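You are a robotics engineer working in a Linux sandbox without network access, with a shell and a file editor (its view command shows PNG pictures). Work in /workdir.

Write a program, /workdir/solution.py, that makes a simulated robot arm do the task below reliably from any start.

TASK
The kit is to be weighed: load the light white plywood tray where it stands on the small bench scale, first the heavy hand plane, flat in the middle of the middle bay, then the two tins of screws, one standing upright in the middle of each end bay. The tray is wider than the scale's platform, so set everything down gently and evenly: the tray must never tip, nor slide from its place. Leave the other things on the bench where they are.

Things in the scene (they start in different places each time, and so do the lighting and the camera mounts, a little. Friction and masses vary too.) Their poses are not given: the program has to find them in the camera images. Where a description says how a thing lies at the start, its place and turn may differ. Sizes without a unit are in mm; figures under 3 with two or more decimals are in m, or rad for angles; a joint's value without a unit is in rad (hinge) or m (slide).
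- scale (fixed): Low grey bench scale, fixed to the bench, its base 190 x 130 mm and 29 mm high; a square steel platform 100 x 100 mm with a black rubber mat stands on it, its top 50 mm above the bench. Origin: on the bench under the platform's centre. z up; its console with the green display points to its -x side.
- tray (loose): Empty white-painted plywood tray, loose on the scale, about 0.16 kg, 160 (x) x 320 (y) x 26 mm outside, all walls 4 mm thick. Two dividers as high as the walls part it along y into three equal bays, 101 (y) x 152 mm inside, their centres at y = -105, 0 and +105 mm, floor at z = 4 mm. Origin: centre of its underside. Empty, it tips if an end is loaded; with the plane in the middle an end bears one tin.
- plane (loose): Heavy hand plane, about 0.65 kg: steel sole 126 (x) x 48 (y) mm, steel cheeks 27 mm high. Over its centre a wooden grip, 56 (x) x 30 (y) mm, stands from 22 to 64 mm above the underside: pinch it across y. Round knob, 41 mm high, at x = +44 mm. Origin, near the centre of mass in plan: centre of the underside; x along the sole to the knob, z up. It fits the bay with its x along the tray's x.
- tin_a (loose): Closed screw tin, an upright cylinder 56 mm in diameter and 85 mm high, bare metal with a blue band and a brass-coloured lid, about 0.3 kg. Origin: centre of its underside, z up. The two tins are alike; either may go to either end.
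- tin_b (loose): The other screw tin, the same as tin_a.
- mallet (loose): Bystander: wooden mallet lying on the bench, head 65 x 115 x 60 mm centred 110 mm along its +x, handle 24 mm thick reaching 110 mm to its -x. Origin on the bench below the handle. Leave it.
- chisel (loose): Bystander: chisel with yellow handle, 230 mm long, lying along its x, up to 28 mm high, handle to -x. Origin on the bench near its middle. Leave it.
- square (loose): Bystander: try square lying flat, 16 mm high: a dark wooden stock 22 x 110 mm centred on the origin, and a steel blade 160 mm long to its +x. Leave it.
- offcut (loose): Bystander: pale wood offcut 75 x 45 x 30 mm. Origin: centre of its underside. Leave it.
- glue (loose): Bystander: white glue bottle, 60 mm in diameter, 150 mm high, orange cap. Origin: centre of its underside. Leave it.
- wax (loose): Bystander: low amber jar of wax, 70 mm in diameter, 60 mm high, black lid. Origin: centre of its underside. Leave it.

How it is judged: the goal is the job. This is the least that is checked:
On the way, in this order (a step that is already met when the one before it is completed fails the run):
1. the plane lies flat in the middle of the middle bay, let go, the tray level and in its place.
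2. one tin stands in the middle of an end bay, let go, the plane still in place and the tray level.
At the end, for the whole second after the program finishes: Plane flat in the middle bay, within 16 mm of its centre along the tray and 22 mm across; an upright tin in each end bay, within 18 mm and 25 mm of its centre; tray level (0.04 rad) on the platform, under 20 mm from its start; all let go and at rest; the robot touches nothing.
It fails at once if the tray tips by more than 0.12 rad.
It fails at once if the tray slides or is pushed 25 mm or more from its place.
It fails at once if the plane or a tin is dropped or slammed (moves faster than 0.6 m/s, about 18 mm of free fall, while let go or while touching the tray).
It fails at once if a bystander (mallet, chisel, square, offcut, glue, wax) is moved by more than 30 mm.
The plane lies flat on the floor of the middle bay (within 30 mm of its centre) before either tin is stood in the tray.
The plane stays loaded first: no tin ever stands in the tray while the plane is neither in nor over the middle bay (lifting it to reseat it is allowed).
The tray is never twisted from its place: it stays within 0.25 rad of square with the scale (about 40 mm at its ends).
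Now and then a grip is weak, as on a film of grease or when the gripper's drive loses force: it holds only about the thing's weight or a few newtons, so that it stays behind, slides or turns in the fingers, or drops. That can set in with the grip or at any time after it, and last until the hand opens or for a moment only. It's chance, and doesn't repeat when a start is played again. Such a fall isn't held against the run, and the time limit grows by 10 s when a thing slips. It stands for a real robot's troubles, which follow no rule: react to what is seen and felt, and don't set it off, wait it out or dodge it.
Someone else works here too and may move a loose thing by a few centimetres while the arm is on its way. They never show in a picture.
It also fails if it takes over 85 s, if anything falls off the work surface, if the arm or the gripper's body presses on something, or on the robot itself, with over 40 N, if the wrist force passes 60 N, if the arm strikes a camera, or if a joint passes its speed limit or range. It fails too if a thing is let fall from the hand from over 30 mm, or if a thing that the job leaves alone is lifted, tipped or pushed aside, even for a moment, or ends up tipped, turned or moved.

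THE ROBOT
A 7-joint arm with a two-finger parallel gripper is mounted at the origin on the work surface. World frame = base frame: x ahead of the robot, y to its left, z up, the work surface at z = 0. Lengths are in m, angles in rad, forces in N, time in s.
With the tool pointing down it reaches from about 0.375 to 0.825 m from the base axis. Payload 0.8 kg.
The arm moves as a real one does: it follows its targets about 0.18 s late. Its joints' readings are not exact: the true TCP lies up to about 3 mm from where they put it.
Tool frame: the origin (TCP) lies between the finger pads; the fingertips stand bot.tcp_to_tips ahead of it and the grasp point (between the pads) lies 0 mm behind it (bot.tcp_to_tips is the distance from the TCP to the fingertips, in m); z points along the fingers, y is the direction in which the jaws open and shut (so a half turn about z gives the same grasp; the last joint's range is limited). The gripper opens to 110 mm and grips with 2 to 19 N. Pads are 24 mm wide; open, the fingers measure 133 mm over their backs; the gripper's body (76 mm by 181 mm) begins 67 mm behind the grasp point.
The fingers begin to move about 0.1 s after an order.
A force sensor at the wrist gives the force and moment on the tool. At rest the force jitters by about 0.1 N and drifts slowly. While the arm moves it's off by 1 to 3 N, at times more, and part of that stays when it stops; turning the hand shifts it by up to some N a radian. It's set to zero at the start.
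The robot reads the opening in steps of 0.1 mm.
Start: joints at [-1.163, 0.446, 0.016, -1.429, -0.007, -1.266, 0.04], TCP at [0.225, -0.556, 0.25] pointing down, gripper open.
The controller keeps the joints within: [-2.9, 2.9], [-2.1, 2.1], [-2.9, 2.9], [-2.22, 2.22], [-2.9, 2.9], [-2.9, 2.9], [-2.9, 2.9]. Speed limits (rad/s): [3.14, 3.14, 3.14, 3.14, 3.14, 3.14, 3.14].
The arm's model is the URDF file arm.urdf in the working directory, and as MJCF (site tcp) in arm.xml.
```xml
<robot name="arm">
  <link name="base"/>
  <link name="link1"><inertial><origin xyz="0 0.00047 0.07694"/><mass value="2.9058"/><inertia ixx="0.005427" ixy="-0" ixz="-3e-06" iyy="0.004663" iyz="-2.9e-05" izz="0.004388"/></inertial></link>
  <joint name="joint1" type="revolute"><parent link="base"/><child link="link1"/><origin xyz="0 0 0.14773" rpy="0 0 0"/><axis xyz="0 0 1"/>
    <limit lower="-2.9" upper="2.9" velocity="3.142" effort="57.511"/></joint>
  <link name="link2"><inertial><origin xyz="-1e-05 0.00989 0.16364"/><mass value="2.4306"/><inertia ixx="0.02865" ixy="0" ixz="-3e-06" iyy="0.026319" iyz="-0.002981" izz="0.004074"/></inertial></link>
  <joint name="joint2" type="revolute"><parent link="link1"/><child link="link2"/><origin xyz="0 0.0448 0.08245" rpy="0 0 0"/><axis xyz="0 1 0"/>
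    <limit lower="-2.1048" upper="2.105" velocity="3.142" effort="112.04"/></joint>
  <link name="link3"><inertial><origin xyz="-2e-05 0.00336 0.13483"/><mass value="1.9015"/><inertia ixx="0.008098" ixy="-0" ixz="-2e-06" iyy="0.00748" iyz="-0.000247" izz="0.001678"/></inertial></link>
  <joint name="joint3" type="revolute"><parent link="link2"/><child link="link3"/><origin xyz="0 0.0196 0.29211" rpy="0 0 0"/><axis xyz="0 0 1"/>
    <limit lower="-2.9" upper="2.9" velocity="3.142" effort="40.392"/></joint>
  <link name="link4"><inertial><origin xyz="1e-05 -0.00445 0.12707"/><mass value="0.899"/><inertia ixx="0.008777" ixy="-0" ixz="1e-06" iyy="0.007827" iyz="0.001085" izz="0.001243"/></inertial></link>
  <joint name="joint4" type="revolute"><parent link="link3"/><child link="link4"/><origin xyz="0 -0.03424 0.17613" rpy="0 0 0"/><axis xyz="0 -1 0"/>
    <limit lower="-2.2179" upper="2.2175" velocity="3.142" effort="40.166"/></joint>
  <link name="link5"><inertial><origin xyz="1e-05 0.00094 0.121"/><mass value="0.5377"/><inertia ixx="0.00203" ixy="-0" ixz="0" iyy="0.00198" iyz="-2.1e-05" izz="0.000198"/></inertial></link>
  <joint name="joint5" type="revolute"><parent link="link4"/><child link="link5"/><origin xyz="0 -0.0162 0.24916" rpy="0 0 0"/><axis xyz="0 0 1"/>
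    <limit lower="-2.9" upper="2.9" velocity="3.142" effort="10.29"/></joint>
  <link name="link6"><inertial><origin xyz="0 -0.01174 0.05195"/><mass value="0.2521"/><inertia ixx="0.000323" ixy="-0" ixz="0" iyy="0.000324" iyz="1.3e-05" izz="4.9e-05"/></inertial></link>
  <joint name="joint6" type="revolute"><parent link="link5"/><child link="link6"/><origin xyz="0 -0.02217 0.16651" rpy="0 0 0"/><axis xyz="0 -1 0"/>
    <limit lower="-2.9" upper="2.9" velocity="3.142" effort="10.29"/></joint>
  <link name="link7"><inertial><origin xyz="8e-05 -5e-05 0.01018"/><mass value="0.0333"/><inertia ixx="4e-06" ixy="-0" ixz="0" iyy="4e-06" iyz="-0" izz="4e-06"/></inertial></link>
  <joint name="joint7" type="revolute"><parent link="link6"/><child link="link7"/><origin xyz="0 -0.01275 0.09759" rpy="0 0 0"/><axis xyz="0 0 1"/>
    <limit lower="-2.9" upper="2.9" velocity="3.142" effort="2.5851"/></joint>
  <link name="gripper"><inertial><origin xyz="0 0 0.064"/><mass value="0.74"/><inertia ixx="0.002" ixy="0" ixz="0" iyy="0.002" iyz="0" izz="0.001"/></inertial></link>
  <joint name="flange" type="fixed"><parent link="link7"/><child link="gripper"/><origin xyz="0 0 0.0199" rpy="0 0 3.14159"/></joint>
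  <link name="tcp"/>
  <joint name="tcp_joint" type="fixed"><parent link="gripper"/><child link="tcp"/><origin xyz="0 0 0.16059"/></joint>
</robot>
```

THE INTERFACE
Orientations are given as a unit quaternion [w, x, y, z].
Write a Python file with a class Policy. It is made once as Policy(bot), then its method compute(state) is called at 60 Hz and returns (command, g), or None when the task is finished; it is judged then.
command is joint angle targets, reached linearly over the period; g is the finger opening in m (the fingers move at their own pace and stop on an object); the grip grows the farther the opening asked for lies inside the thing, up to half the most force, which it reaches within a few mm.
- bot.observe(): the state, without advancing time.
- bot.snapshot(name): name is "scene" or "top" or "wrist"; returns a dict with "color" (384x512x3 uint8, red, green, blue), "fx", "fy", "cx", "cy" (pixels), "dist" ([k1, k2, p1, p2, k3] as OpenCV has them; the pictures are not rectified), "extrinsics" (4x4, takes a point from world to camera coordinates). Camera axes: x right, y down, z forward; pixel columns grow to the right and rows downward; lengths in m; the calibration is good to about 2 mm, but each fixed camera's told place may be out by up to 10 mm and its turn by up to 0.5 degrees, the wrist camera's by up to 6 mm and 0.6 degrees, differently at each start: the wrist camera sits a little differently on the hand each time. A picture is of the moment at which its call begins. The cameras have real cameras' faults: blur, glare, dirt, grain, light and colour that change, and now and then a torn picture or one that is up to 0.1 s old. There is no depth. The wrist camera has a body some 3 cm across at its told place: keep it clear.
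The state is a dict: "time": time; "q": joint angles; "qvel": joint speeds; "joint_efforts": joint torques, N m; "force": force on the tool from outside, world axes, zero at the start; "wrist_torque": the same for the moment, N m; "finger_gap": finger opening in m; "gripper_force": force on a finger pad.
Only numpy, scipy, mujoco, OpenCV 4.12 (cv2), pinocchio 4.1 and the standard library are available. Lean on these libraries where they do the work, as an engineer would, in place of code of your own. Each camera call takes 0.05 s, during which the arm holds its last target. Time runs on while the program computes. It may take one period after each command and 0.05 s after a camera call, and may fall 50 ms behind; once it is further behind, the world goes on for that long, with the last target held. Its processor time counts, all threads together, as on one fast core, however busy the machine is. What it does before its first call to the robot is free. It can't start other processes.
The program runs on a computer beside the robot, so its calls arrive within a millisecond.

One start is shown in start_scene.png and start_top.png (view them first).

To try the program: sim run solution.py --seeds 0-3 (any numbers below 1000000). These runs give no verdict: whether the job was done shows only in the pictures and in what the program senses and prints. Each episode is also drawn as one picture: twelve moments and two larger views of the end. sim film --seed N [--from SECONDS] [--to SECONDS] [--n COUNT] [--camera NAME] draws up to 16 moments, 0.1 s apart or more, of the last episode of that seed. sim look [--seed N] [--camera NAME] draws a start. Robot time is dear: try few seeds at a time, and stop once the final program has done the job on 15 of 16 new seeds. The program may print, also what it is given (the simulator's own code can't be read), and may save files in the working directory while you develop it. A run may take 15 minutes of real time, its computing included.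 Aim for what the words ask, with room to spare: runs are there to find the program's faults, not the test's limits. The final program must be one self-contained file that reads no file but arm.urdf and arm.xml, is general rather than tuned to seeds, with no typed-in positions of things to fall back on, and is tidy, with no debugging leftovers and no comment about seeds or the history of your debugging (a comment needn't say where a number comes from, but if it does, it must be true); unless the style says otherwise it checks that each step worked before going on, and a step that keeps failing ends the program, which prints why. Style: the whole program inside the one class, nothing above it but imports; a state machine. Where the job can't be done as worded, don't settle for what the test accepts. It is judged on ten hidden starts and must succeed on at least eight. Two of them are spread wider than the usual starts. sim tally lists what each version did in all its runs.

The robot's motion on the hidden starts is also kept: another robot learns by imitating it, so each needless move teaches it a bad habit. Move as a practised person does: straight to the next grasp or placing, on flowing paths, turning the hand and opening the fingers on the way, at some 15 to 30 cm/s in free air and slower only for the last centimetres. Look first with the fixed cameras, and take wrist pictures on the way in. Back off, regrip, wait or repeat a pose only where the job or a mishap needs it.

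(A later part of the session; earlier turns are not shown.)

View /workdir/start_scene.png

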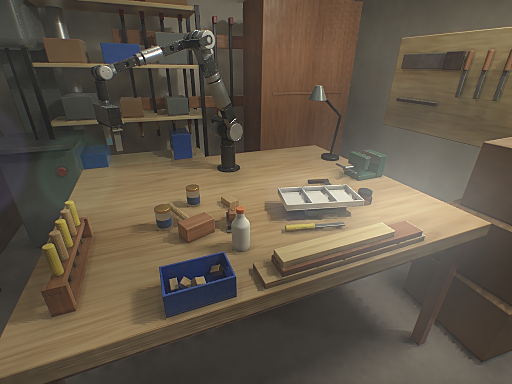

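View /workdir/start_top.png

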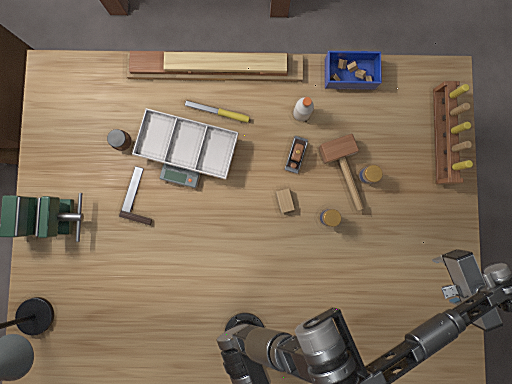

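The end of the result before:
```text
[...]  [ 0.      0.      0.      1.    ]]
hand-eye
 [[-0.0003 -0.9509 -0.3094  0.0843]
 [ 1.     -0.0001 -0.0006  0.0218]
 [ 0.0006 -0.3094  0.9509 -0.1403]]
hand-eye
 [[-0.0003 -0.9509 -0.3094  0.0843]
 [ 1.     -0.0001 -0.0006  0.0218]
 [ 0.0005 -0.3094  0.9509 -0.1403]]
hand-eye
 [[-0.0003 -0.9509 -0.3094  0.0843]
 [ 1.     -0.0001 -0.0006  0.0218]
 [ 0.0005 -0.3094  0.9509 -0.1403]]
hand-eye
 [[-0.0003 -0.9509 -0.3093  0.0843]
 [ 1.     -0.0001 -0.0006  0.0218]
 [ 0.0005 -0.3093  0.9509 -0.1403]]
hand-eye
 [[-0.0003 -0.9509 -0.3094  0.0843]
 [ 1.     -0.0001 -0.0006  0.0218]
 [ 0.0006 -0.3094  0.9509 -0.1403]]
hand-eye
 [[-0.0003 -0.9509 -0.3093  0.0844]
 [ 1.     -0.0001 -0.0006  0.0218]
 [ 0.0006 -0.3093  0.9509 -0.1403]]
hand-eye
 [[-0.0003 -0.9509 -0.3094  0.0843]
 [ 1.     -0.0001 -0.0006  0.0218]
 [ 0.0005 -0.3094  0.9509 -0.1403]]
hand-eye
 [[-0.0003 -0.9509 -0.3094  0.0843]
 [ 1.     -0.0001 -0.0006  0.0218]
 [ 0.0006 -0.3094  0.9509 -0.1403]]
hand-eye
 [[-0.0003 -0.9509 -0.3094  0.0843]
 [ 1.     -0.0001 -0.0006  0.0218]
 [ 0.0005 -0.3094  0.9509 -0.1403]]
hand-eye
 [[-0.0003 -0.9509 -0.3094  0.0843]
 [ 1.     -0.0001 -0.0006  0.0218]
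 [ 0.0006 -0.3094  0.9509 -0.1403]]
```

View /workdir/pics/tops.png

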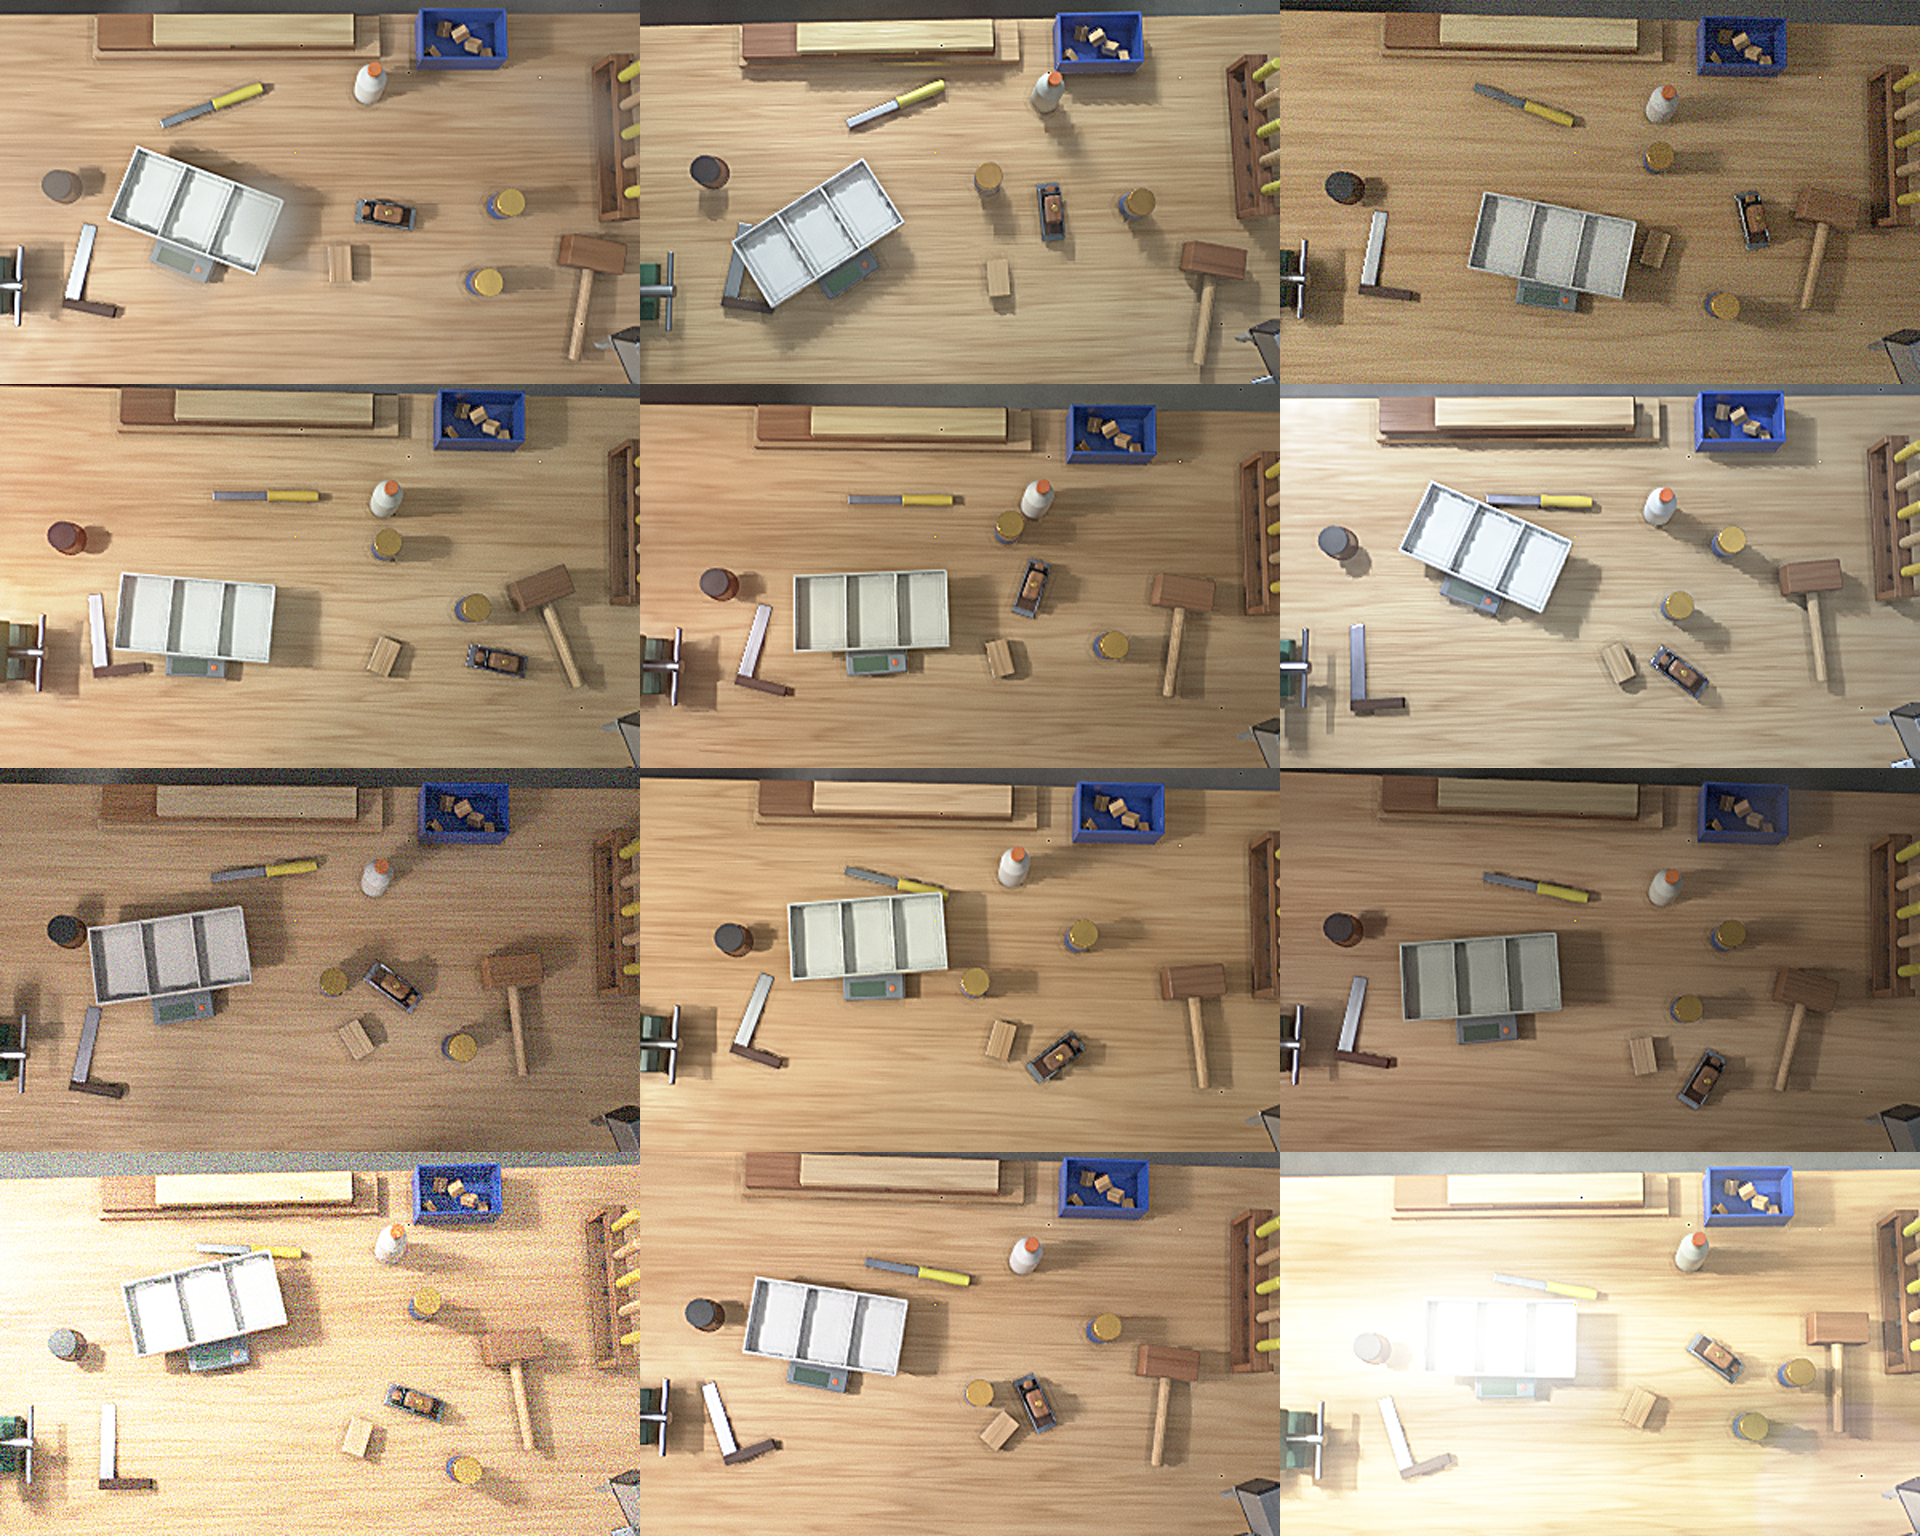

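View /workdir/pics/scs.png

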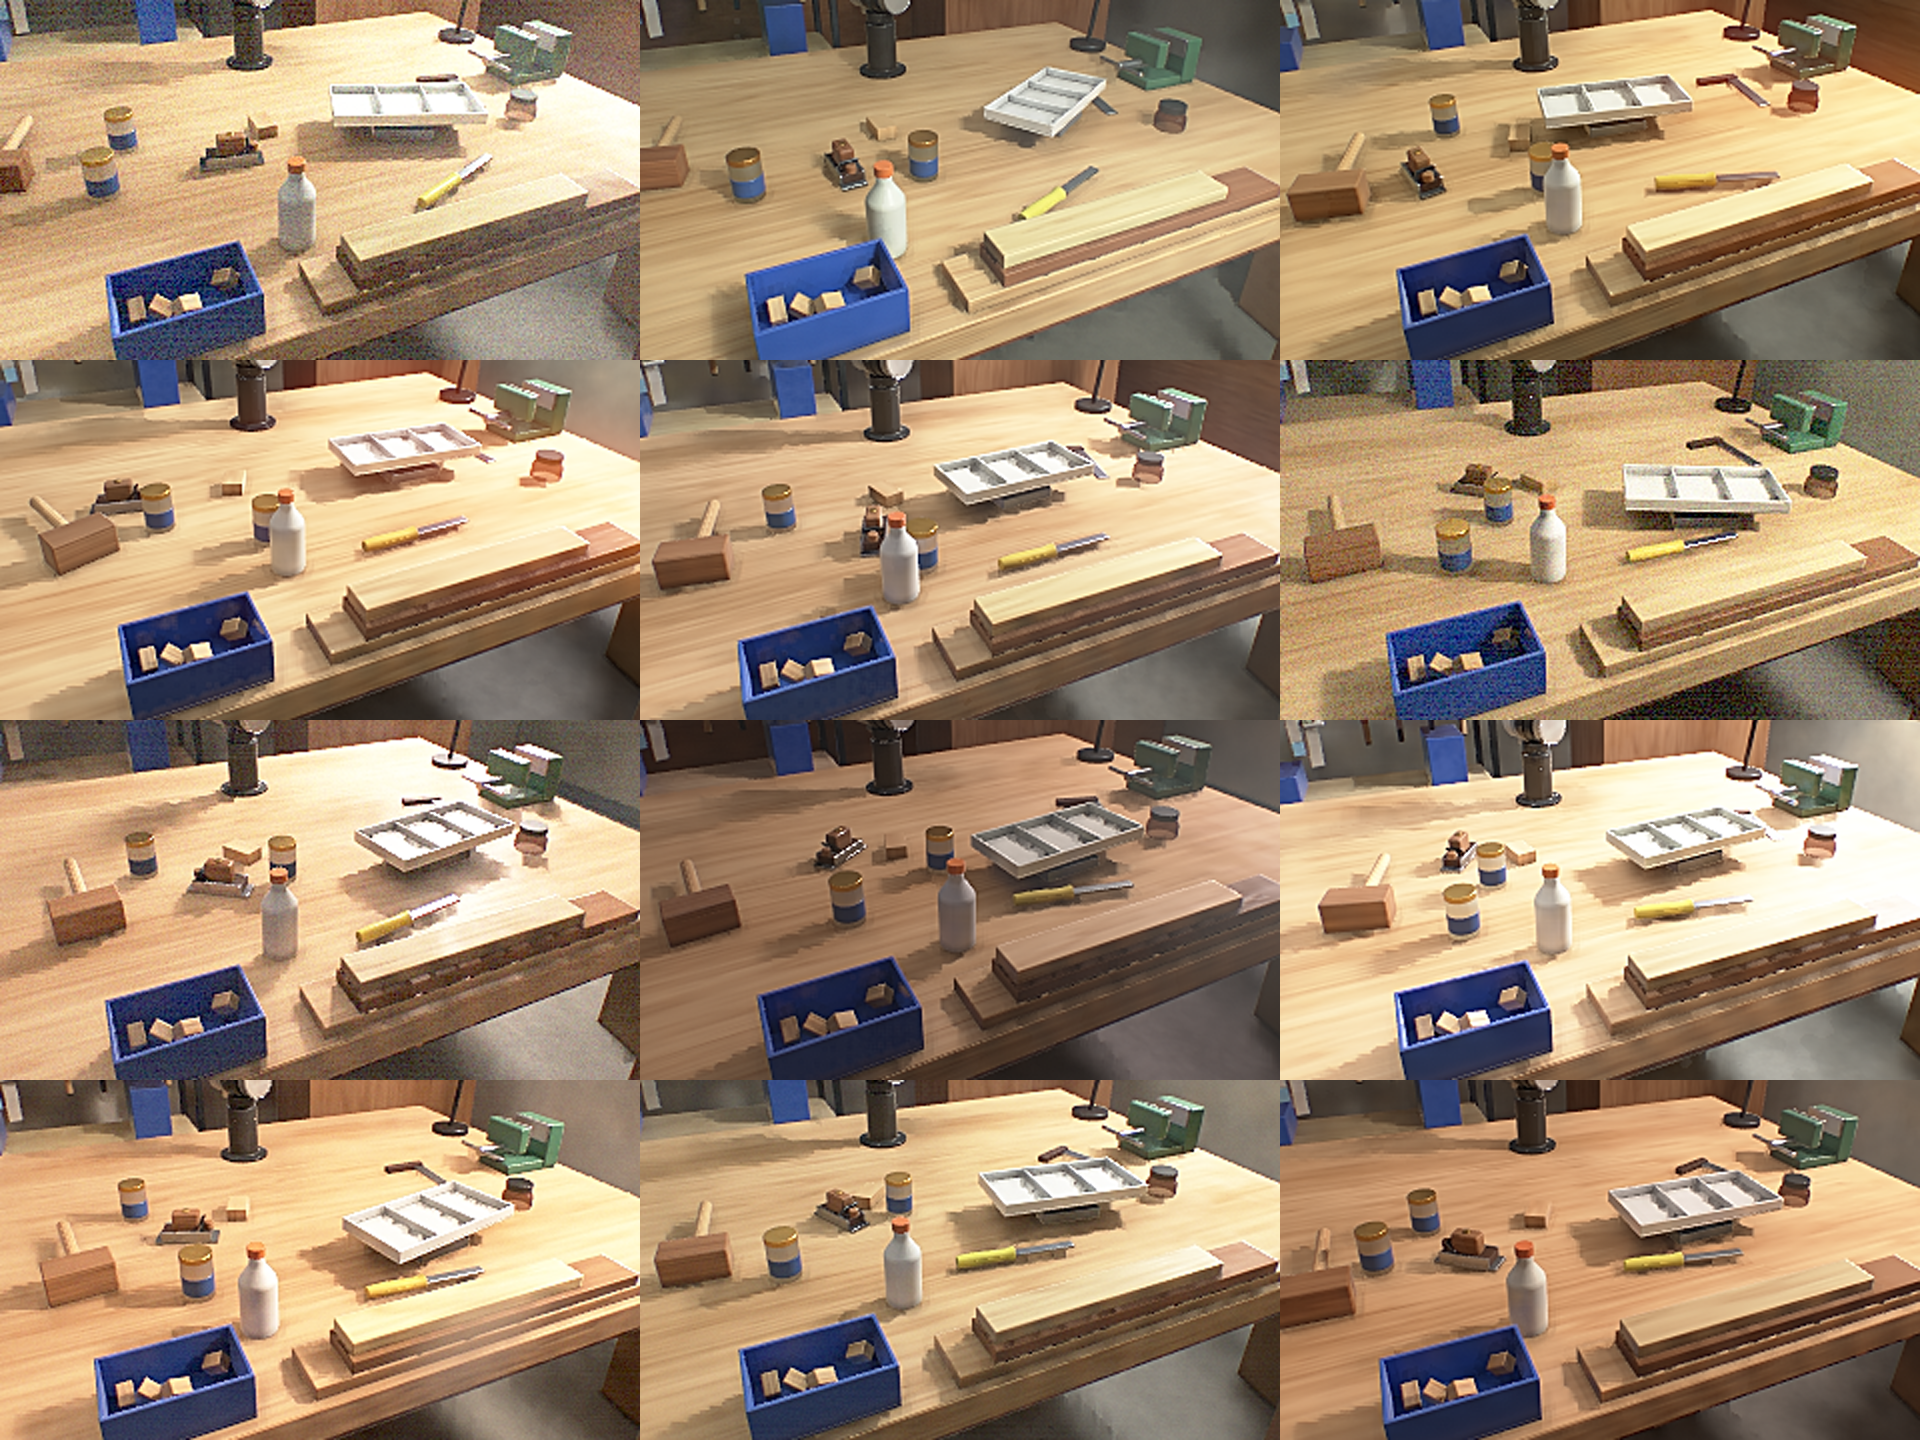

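```bash
cd /workdir; cat > dev/bp.py <<'E'
import pickle,numpy as np
D=pickle.load(open('data/s0.pkl','rb'));c=D['top'];T=np.linalg.inv(c['extrinsics'])
def bp(u,v,z):
    u=u/1.6+60;v=v/1.6+40
    r=T[:3,:3]@[(u-c['cx'])/c['fx'],(v-c['cy'])/c['fy'],1];return (T[:3,3]+r*(z-T[2,3])/r[2]).round(4)
print('plane',bp(386,213,.02),bp(357,211,.01),bp(416,216,.01));print('tin',bp(510,203,.085),bp(487,282,.085));print('tray',[bp(*p,.076) for p in[(137,146),(284,197),(257,273),(108,217)]])
E
python dev/bp.py
```

```text
plane [ 0.5321 -0.197   0.02  ] [ 0.538  -0.1366  0.01  ] [ 0.526  -0.2619  0.01  ]
tin [ 0.5433 -0.4388  0.085 ] [ 0.3858 -0.3864  0.085 ]
tray [array([0.6692, 0.3159, 0.076 ]), array([0.5612, 0.0162, 0.076 ]), array([0.4083, 0.0712, 0.076 ]), array([0.524, 0.372, 0.076])]
```

```bash
cd /workdir; cat > dev/probe.py <<'E'
import numpy as np, pickle, mujoco
class Policy:
    def __init__(s,bot):
        s.bot=bot; s.m=mujoco.MjModel.from_xml_path('arm.xml'); s.d=mujoco.MjData(s.m); s.gen=None; s.log=[]; s.pics=[]
    def fk(s,q):
        s.d.qpos[:]=q; mujoco.mj_kinematics(s.m,s.d); mujoco.mj_comPos(s.m,s.d)
        return s.d.site_xpos[0].copy(), s.d.site_xmat[0].reshape(3,3).copy()
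    def ik(s,x):
        c,n=np.cos(x[3]),np.sin(x[3]); R=np.array([[c,n,0],[n,-c,0],[0,0,-1]]); q=s.q.copy(); J=np.zeros((6,7))
        for i in range(3):
            p,Q=s.fk(q); mujoco.mj_jacSite(s.m,s.d,J[:3],J[3:],0)
            e=np.r_[x[:3]-p,0.5*np.cross(Q.T,R.T).sum(0)]
            Ji=J.T@np.linalg.inv(J@J.T+1e-5*np.eye(6)); z=np.zeros(7); z[2]=-0.02*q[2]
            q+=Ji@e+z-Ji@J@z
        s.q=q; return q
    def move(s,x,T,cams=(),dt=0.25):
        x=np.array(x,float); x0=s.x.copy(); t0=s.st['time']; last=t0
        while True:
            u=min(1,(s.st['time']+1/60-t0)/T); s.x=x0+(x-x0)*(10*u**3-15*u**4+6*u**5)
            yield
            if cams and s.st['time']-last>dt:
                last=s.st['time']; s.snap(cams)
            if u>=1: return
    def snap(s,cams):
        for c in cams:
            st=s.bot.observe(); p=s.bot.snapshot(c); p['name']=c; p['st']=st; s.pics.append(p)
        s.st=s.bot.observe()
    def run(s):
        r=np.radians; W=('wrist',)
        s.g=0.11; s.snap(('top','scene','wrist'))
        yield from s.move([.532,-.197,.2,r(-95.5)],2.5,W)
        s.g=0.075
        yield from s.move([.532,-.197,.09,r(-95.5)],1.2,W)
        yield from s.move([.532,-.197,.044,r(-95.5)],1.0,W)
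        yield from s.move(s.x,.4)
        s.g=0.0
        yield from s.move(s.x,1.0); s.snap(W)
        yield from s.move([.532,-.197,.18,r(-95.5)],1.2,W)
        yield from s.move([.5407,.194,.18,r(-20.4)],2.5,W)
        yield from s.move([.5407,.194,.11,r(-20.4)],1.0,W)
        yield from s.move([.5407,.194,.095,r(-20.4)],1.5)
        yield from s.move(s.x,.5); s.snap(W)
        s.g=0.06
        yield from s.move(s.x,.6)
        yield from s.move([.5407,.194,.22,r(-20.4)],1.0,W)
        s.g=0.11
        yield from s.move([.3858,-.3864,.2,r(-45)],3,W); s.snap(('top','scene'))
        yield from s.move([.3858,-.3864,.06,r(-45)],1.5,W)
        yield from s.move(s.x,.4)
        s.g=0.0
        yield from s.move(s.x,1.0); s.snap(W)
        yield from s.move([.3858,-.3864,.2,r(-45)],1.2,W)
        yield from s.move([.504,.0956,.2,r(-20.4)],2.5,W)
        yield from s.move([.504,.0956,.126,r(-20.4)],1.0,W)
        yield from s.move([.504,.0956,.111,r(-20.4)],1.5)
        yield from s.move(s.x,.5); s.snap(W)
        s.g=0.08
        yield from s.move(s.x,.6)
        yield from s.move([.504,.0956,.22,r(-20.4)],1.0,W);s.snap(('top','scene'))
    def compute(s,st):
        s.st=st
        if s.gen is None:
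            s.q=st['q'].copy(); p,R=s.fk(s.q); s.x=np.r_[p,np.arctan2(R[1,0],R[0,0])]; s.gen=s.run()
        try: next(s.gen)
        except StopIteration:
            pickle.dump((s.log,s.pics),open('/workdir/data/probe.pkl','wb')); return None
        q=s.ik(s.x); s.log.append(dict(s.st,x=s.x.copy(),g=s.g,qc=q.copy(),p=s.fk(s.st['q'])[0]))
        return q,s.g
E
time sim run dev/probe.py --seeds 0; python -c "import matplotlib; print(matplotlib.__version__)"
```

```text
seed 0: ran (30.54 s, 0.06 s of it while the program computed)
  peaks (forces smoothed over 0.04 s; joint_speed as a share of its limit): {'wrist_N': 9.83, 'joint_speed': 0.34}
seed 0 drawn, picture: /workdir/pics/film_13_0.png
1 run

real	1m39.192s
user	0m0.055s
sys	0m0.017s
Traceback (most recent call last):
  File "<string>", line 1, in <module>
    import matplotlib; print(matplotlib.__version__)
    ^^^^^^^^^^^^^^^^^
ModuleNotFoundError: No module named 'matplotlib'
```

View /workdir/pics/film_13_0.png

```bash
cd /workdir; cat > dev/plot.py <<'E'
import numpy as np,cv2
def plot(t,series,fn,W=1800,H=220):
    rows=[]
    for name,ys in series:
        im=np.full((H,W,3),255,np.uint8); ys=np.array(ys,float); ys=ys.reshape(len(t),-1); lo,hi=np.nanmin(ys),np.nanmax(ys); hi+=1e-9
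        X=lambda t_:(t_-t[0])/(t[-1]-t[0])*(W-70)+60
        for k in range(int(np.ceil(t[0])),int(t[-1])+1):
            cv2.line(im,(int(X(k)),0),(int(X(k)),H),(225,225,225));cv2.putText(im,str(k),(int(X(k)),H-2),0,.35,(0,0,0))
        for v in np.linspace(lo,hi,5):
            y=int(H-15-(v-lo)/(hi-lo)*(H-30));cv2.line(im,(60,y),(W,y),(225,225,225));cv2.putText(im,'%.3f'%v,(0,y+4),0,.4,(0,0,0))
        for j in range(ys.shape[1]):
            P=np.c_[X(t),H-15-(ys[:,j]-lo)/(hi-lo)*(H-30)];cv2.polylines(im,[(P*8).astype(np.int32)],False,[(0,0,255),(0,160,0),(255,0,0),(0,0,0),(200,0,200),(0,200,200),(200,200,0)][j%7],1,cv2.LINE_AA,3)
        cv2.putText(im,name,(70,14),0,.5,(0,0,0));rows.append(im)
    cv2.imwrite(fn,np.vstack(rows))
E
cat > dev/a.py <<'E'
import pickle,numpy as np,cv2,sys
from plot import plot
L,P=pickle.load(open('data/probe.pkl','rb'))
g=lambda k:np.array([l[k] for l in L]);t=g('time')
v=np.linalg.norm(np.gradient(g('p'),t,axis=0),axis=1)
plot(t,[('z',np.c_[g('x')[:,2],g('p')[:,2]]),('speed',v),('force',g('force')),('torque',g('wrist_torque')),('gap',np.c_[g('g'),g('finger_gap')]),('gf',g('gripper_force'))],'pics/p.png')
W=[p for p in P if p['name']=='wrist'];print(len(W))
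ims=[]
for p in W[::3][:20]:
    im=p['color'].copy();cv2.putText(im,'%.1f'%p['st']['time'],(5,20),0,.6,(255,0,0));ims.append(im)
cv2.imwrite('pics/w.png',np.vstack([np.hstack(ims[r*4:r*4+4]) for r in range(5)])[...,::-1])
print([round(p['st']['time'],1) for p in W])
E
python dev/a.py
```

View /workdir/pics/p.png

View /workdir/pics/w.png

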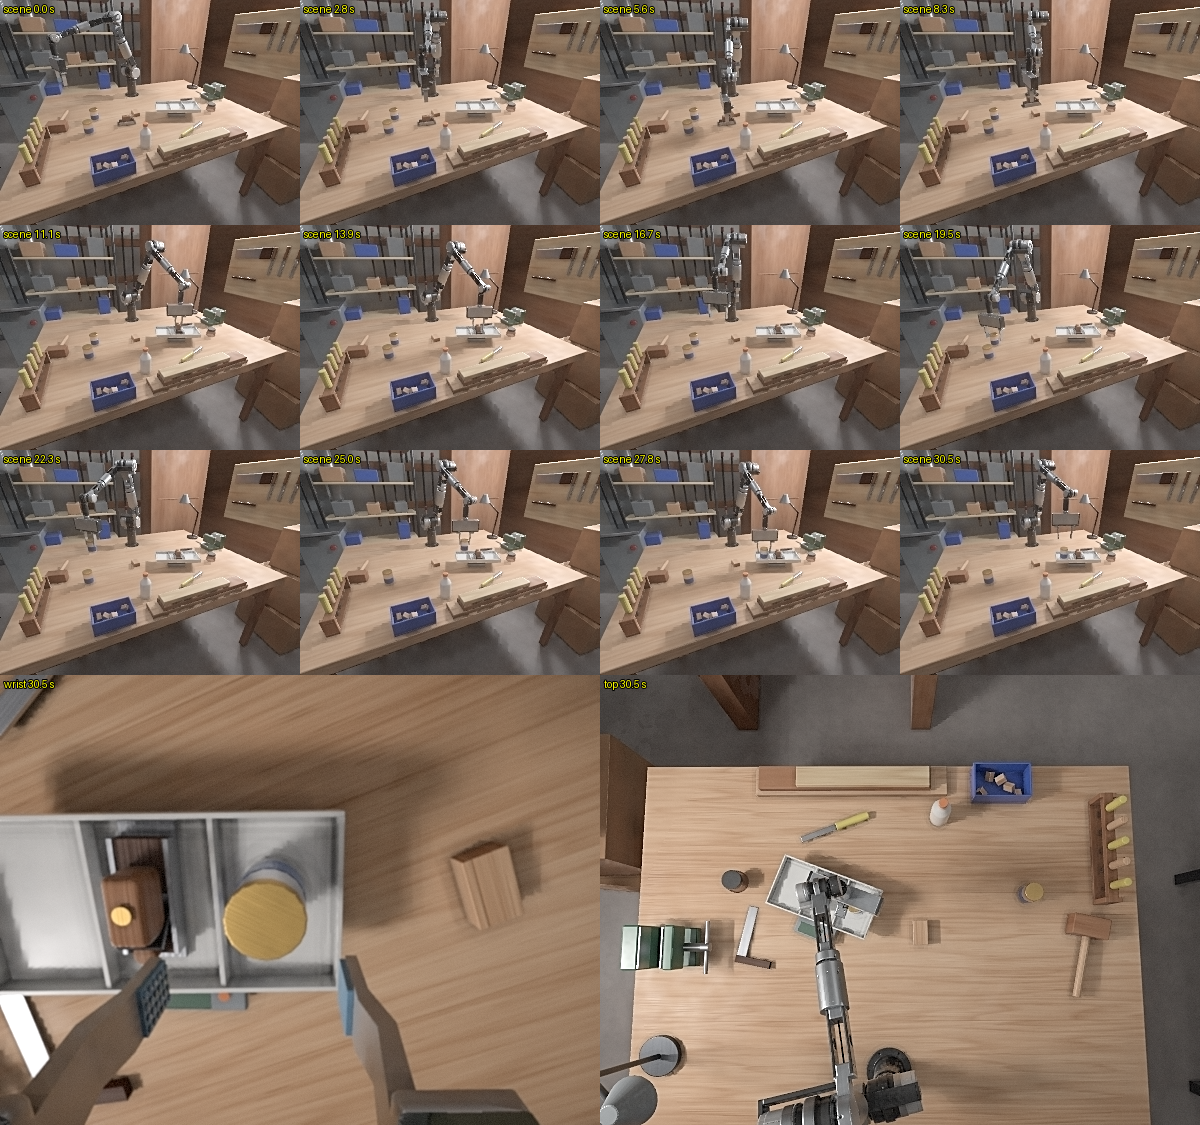

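```text
75
[0.1, 0.4, 0.7, 0.9, 1.2, 1.5, 1.8, 2.0, 2.3, 2.5, 2.9, 3.2, 3.5, 3.7, 4.2, 4.4, 4.7, 6.3, 6.6, 6.9, 7.1, 7.4, 7.8, 8.1, 8.3, 8.6, 8.8, 9.1, 9.4, 9.7, 9.9, 10.3, 10.6, 10.8, 13.0, 13.9, 14.2, 14.5, 14.9, 15.2, 15.5, 15.8, 16.0, 16.3, 16.6, 16.8, 17.1, 17.4, 17.6, 18.1, 18.3, 18.6, 18.9, 19.1, 20.7, 21.0, 21.3, 21.5, 21.8, 22.2, 22.5, 22.7, 23.0, 23.3, 23.5, 23.8, 24.1, 24.3, 24.7, 25.0, 25.2, 27.4, 28.4, 28.6, 28.9]
```

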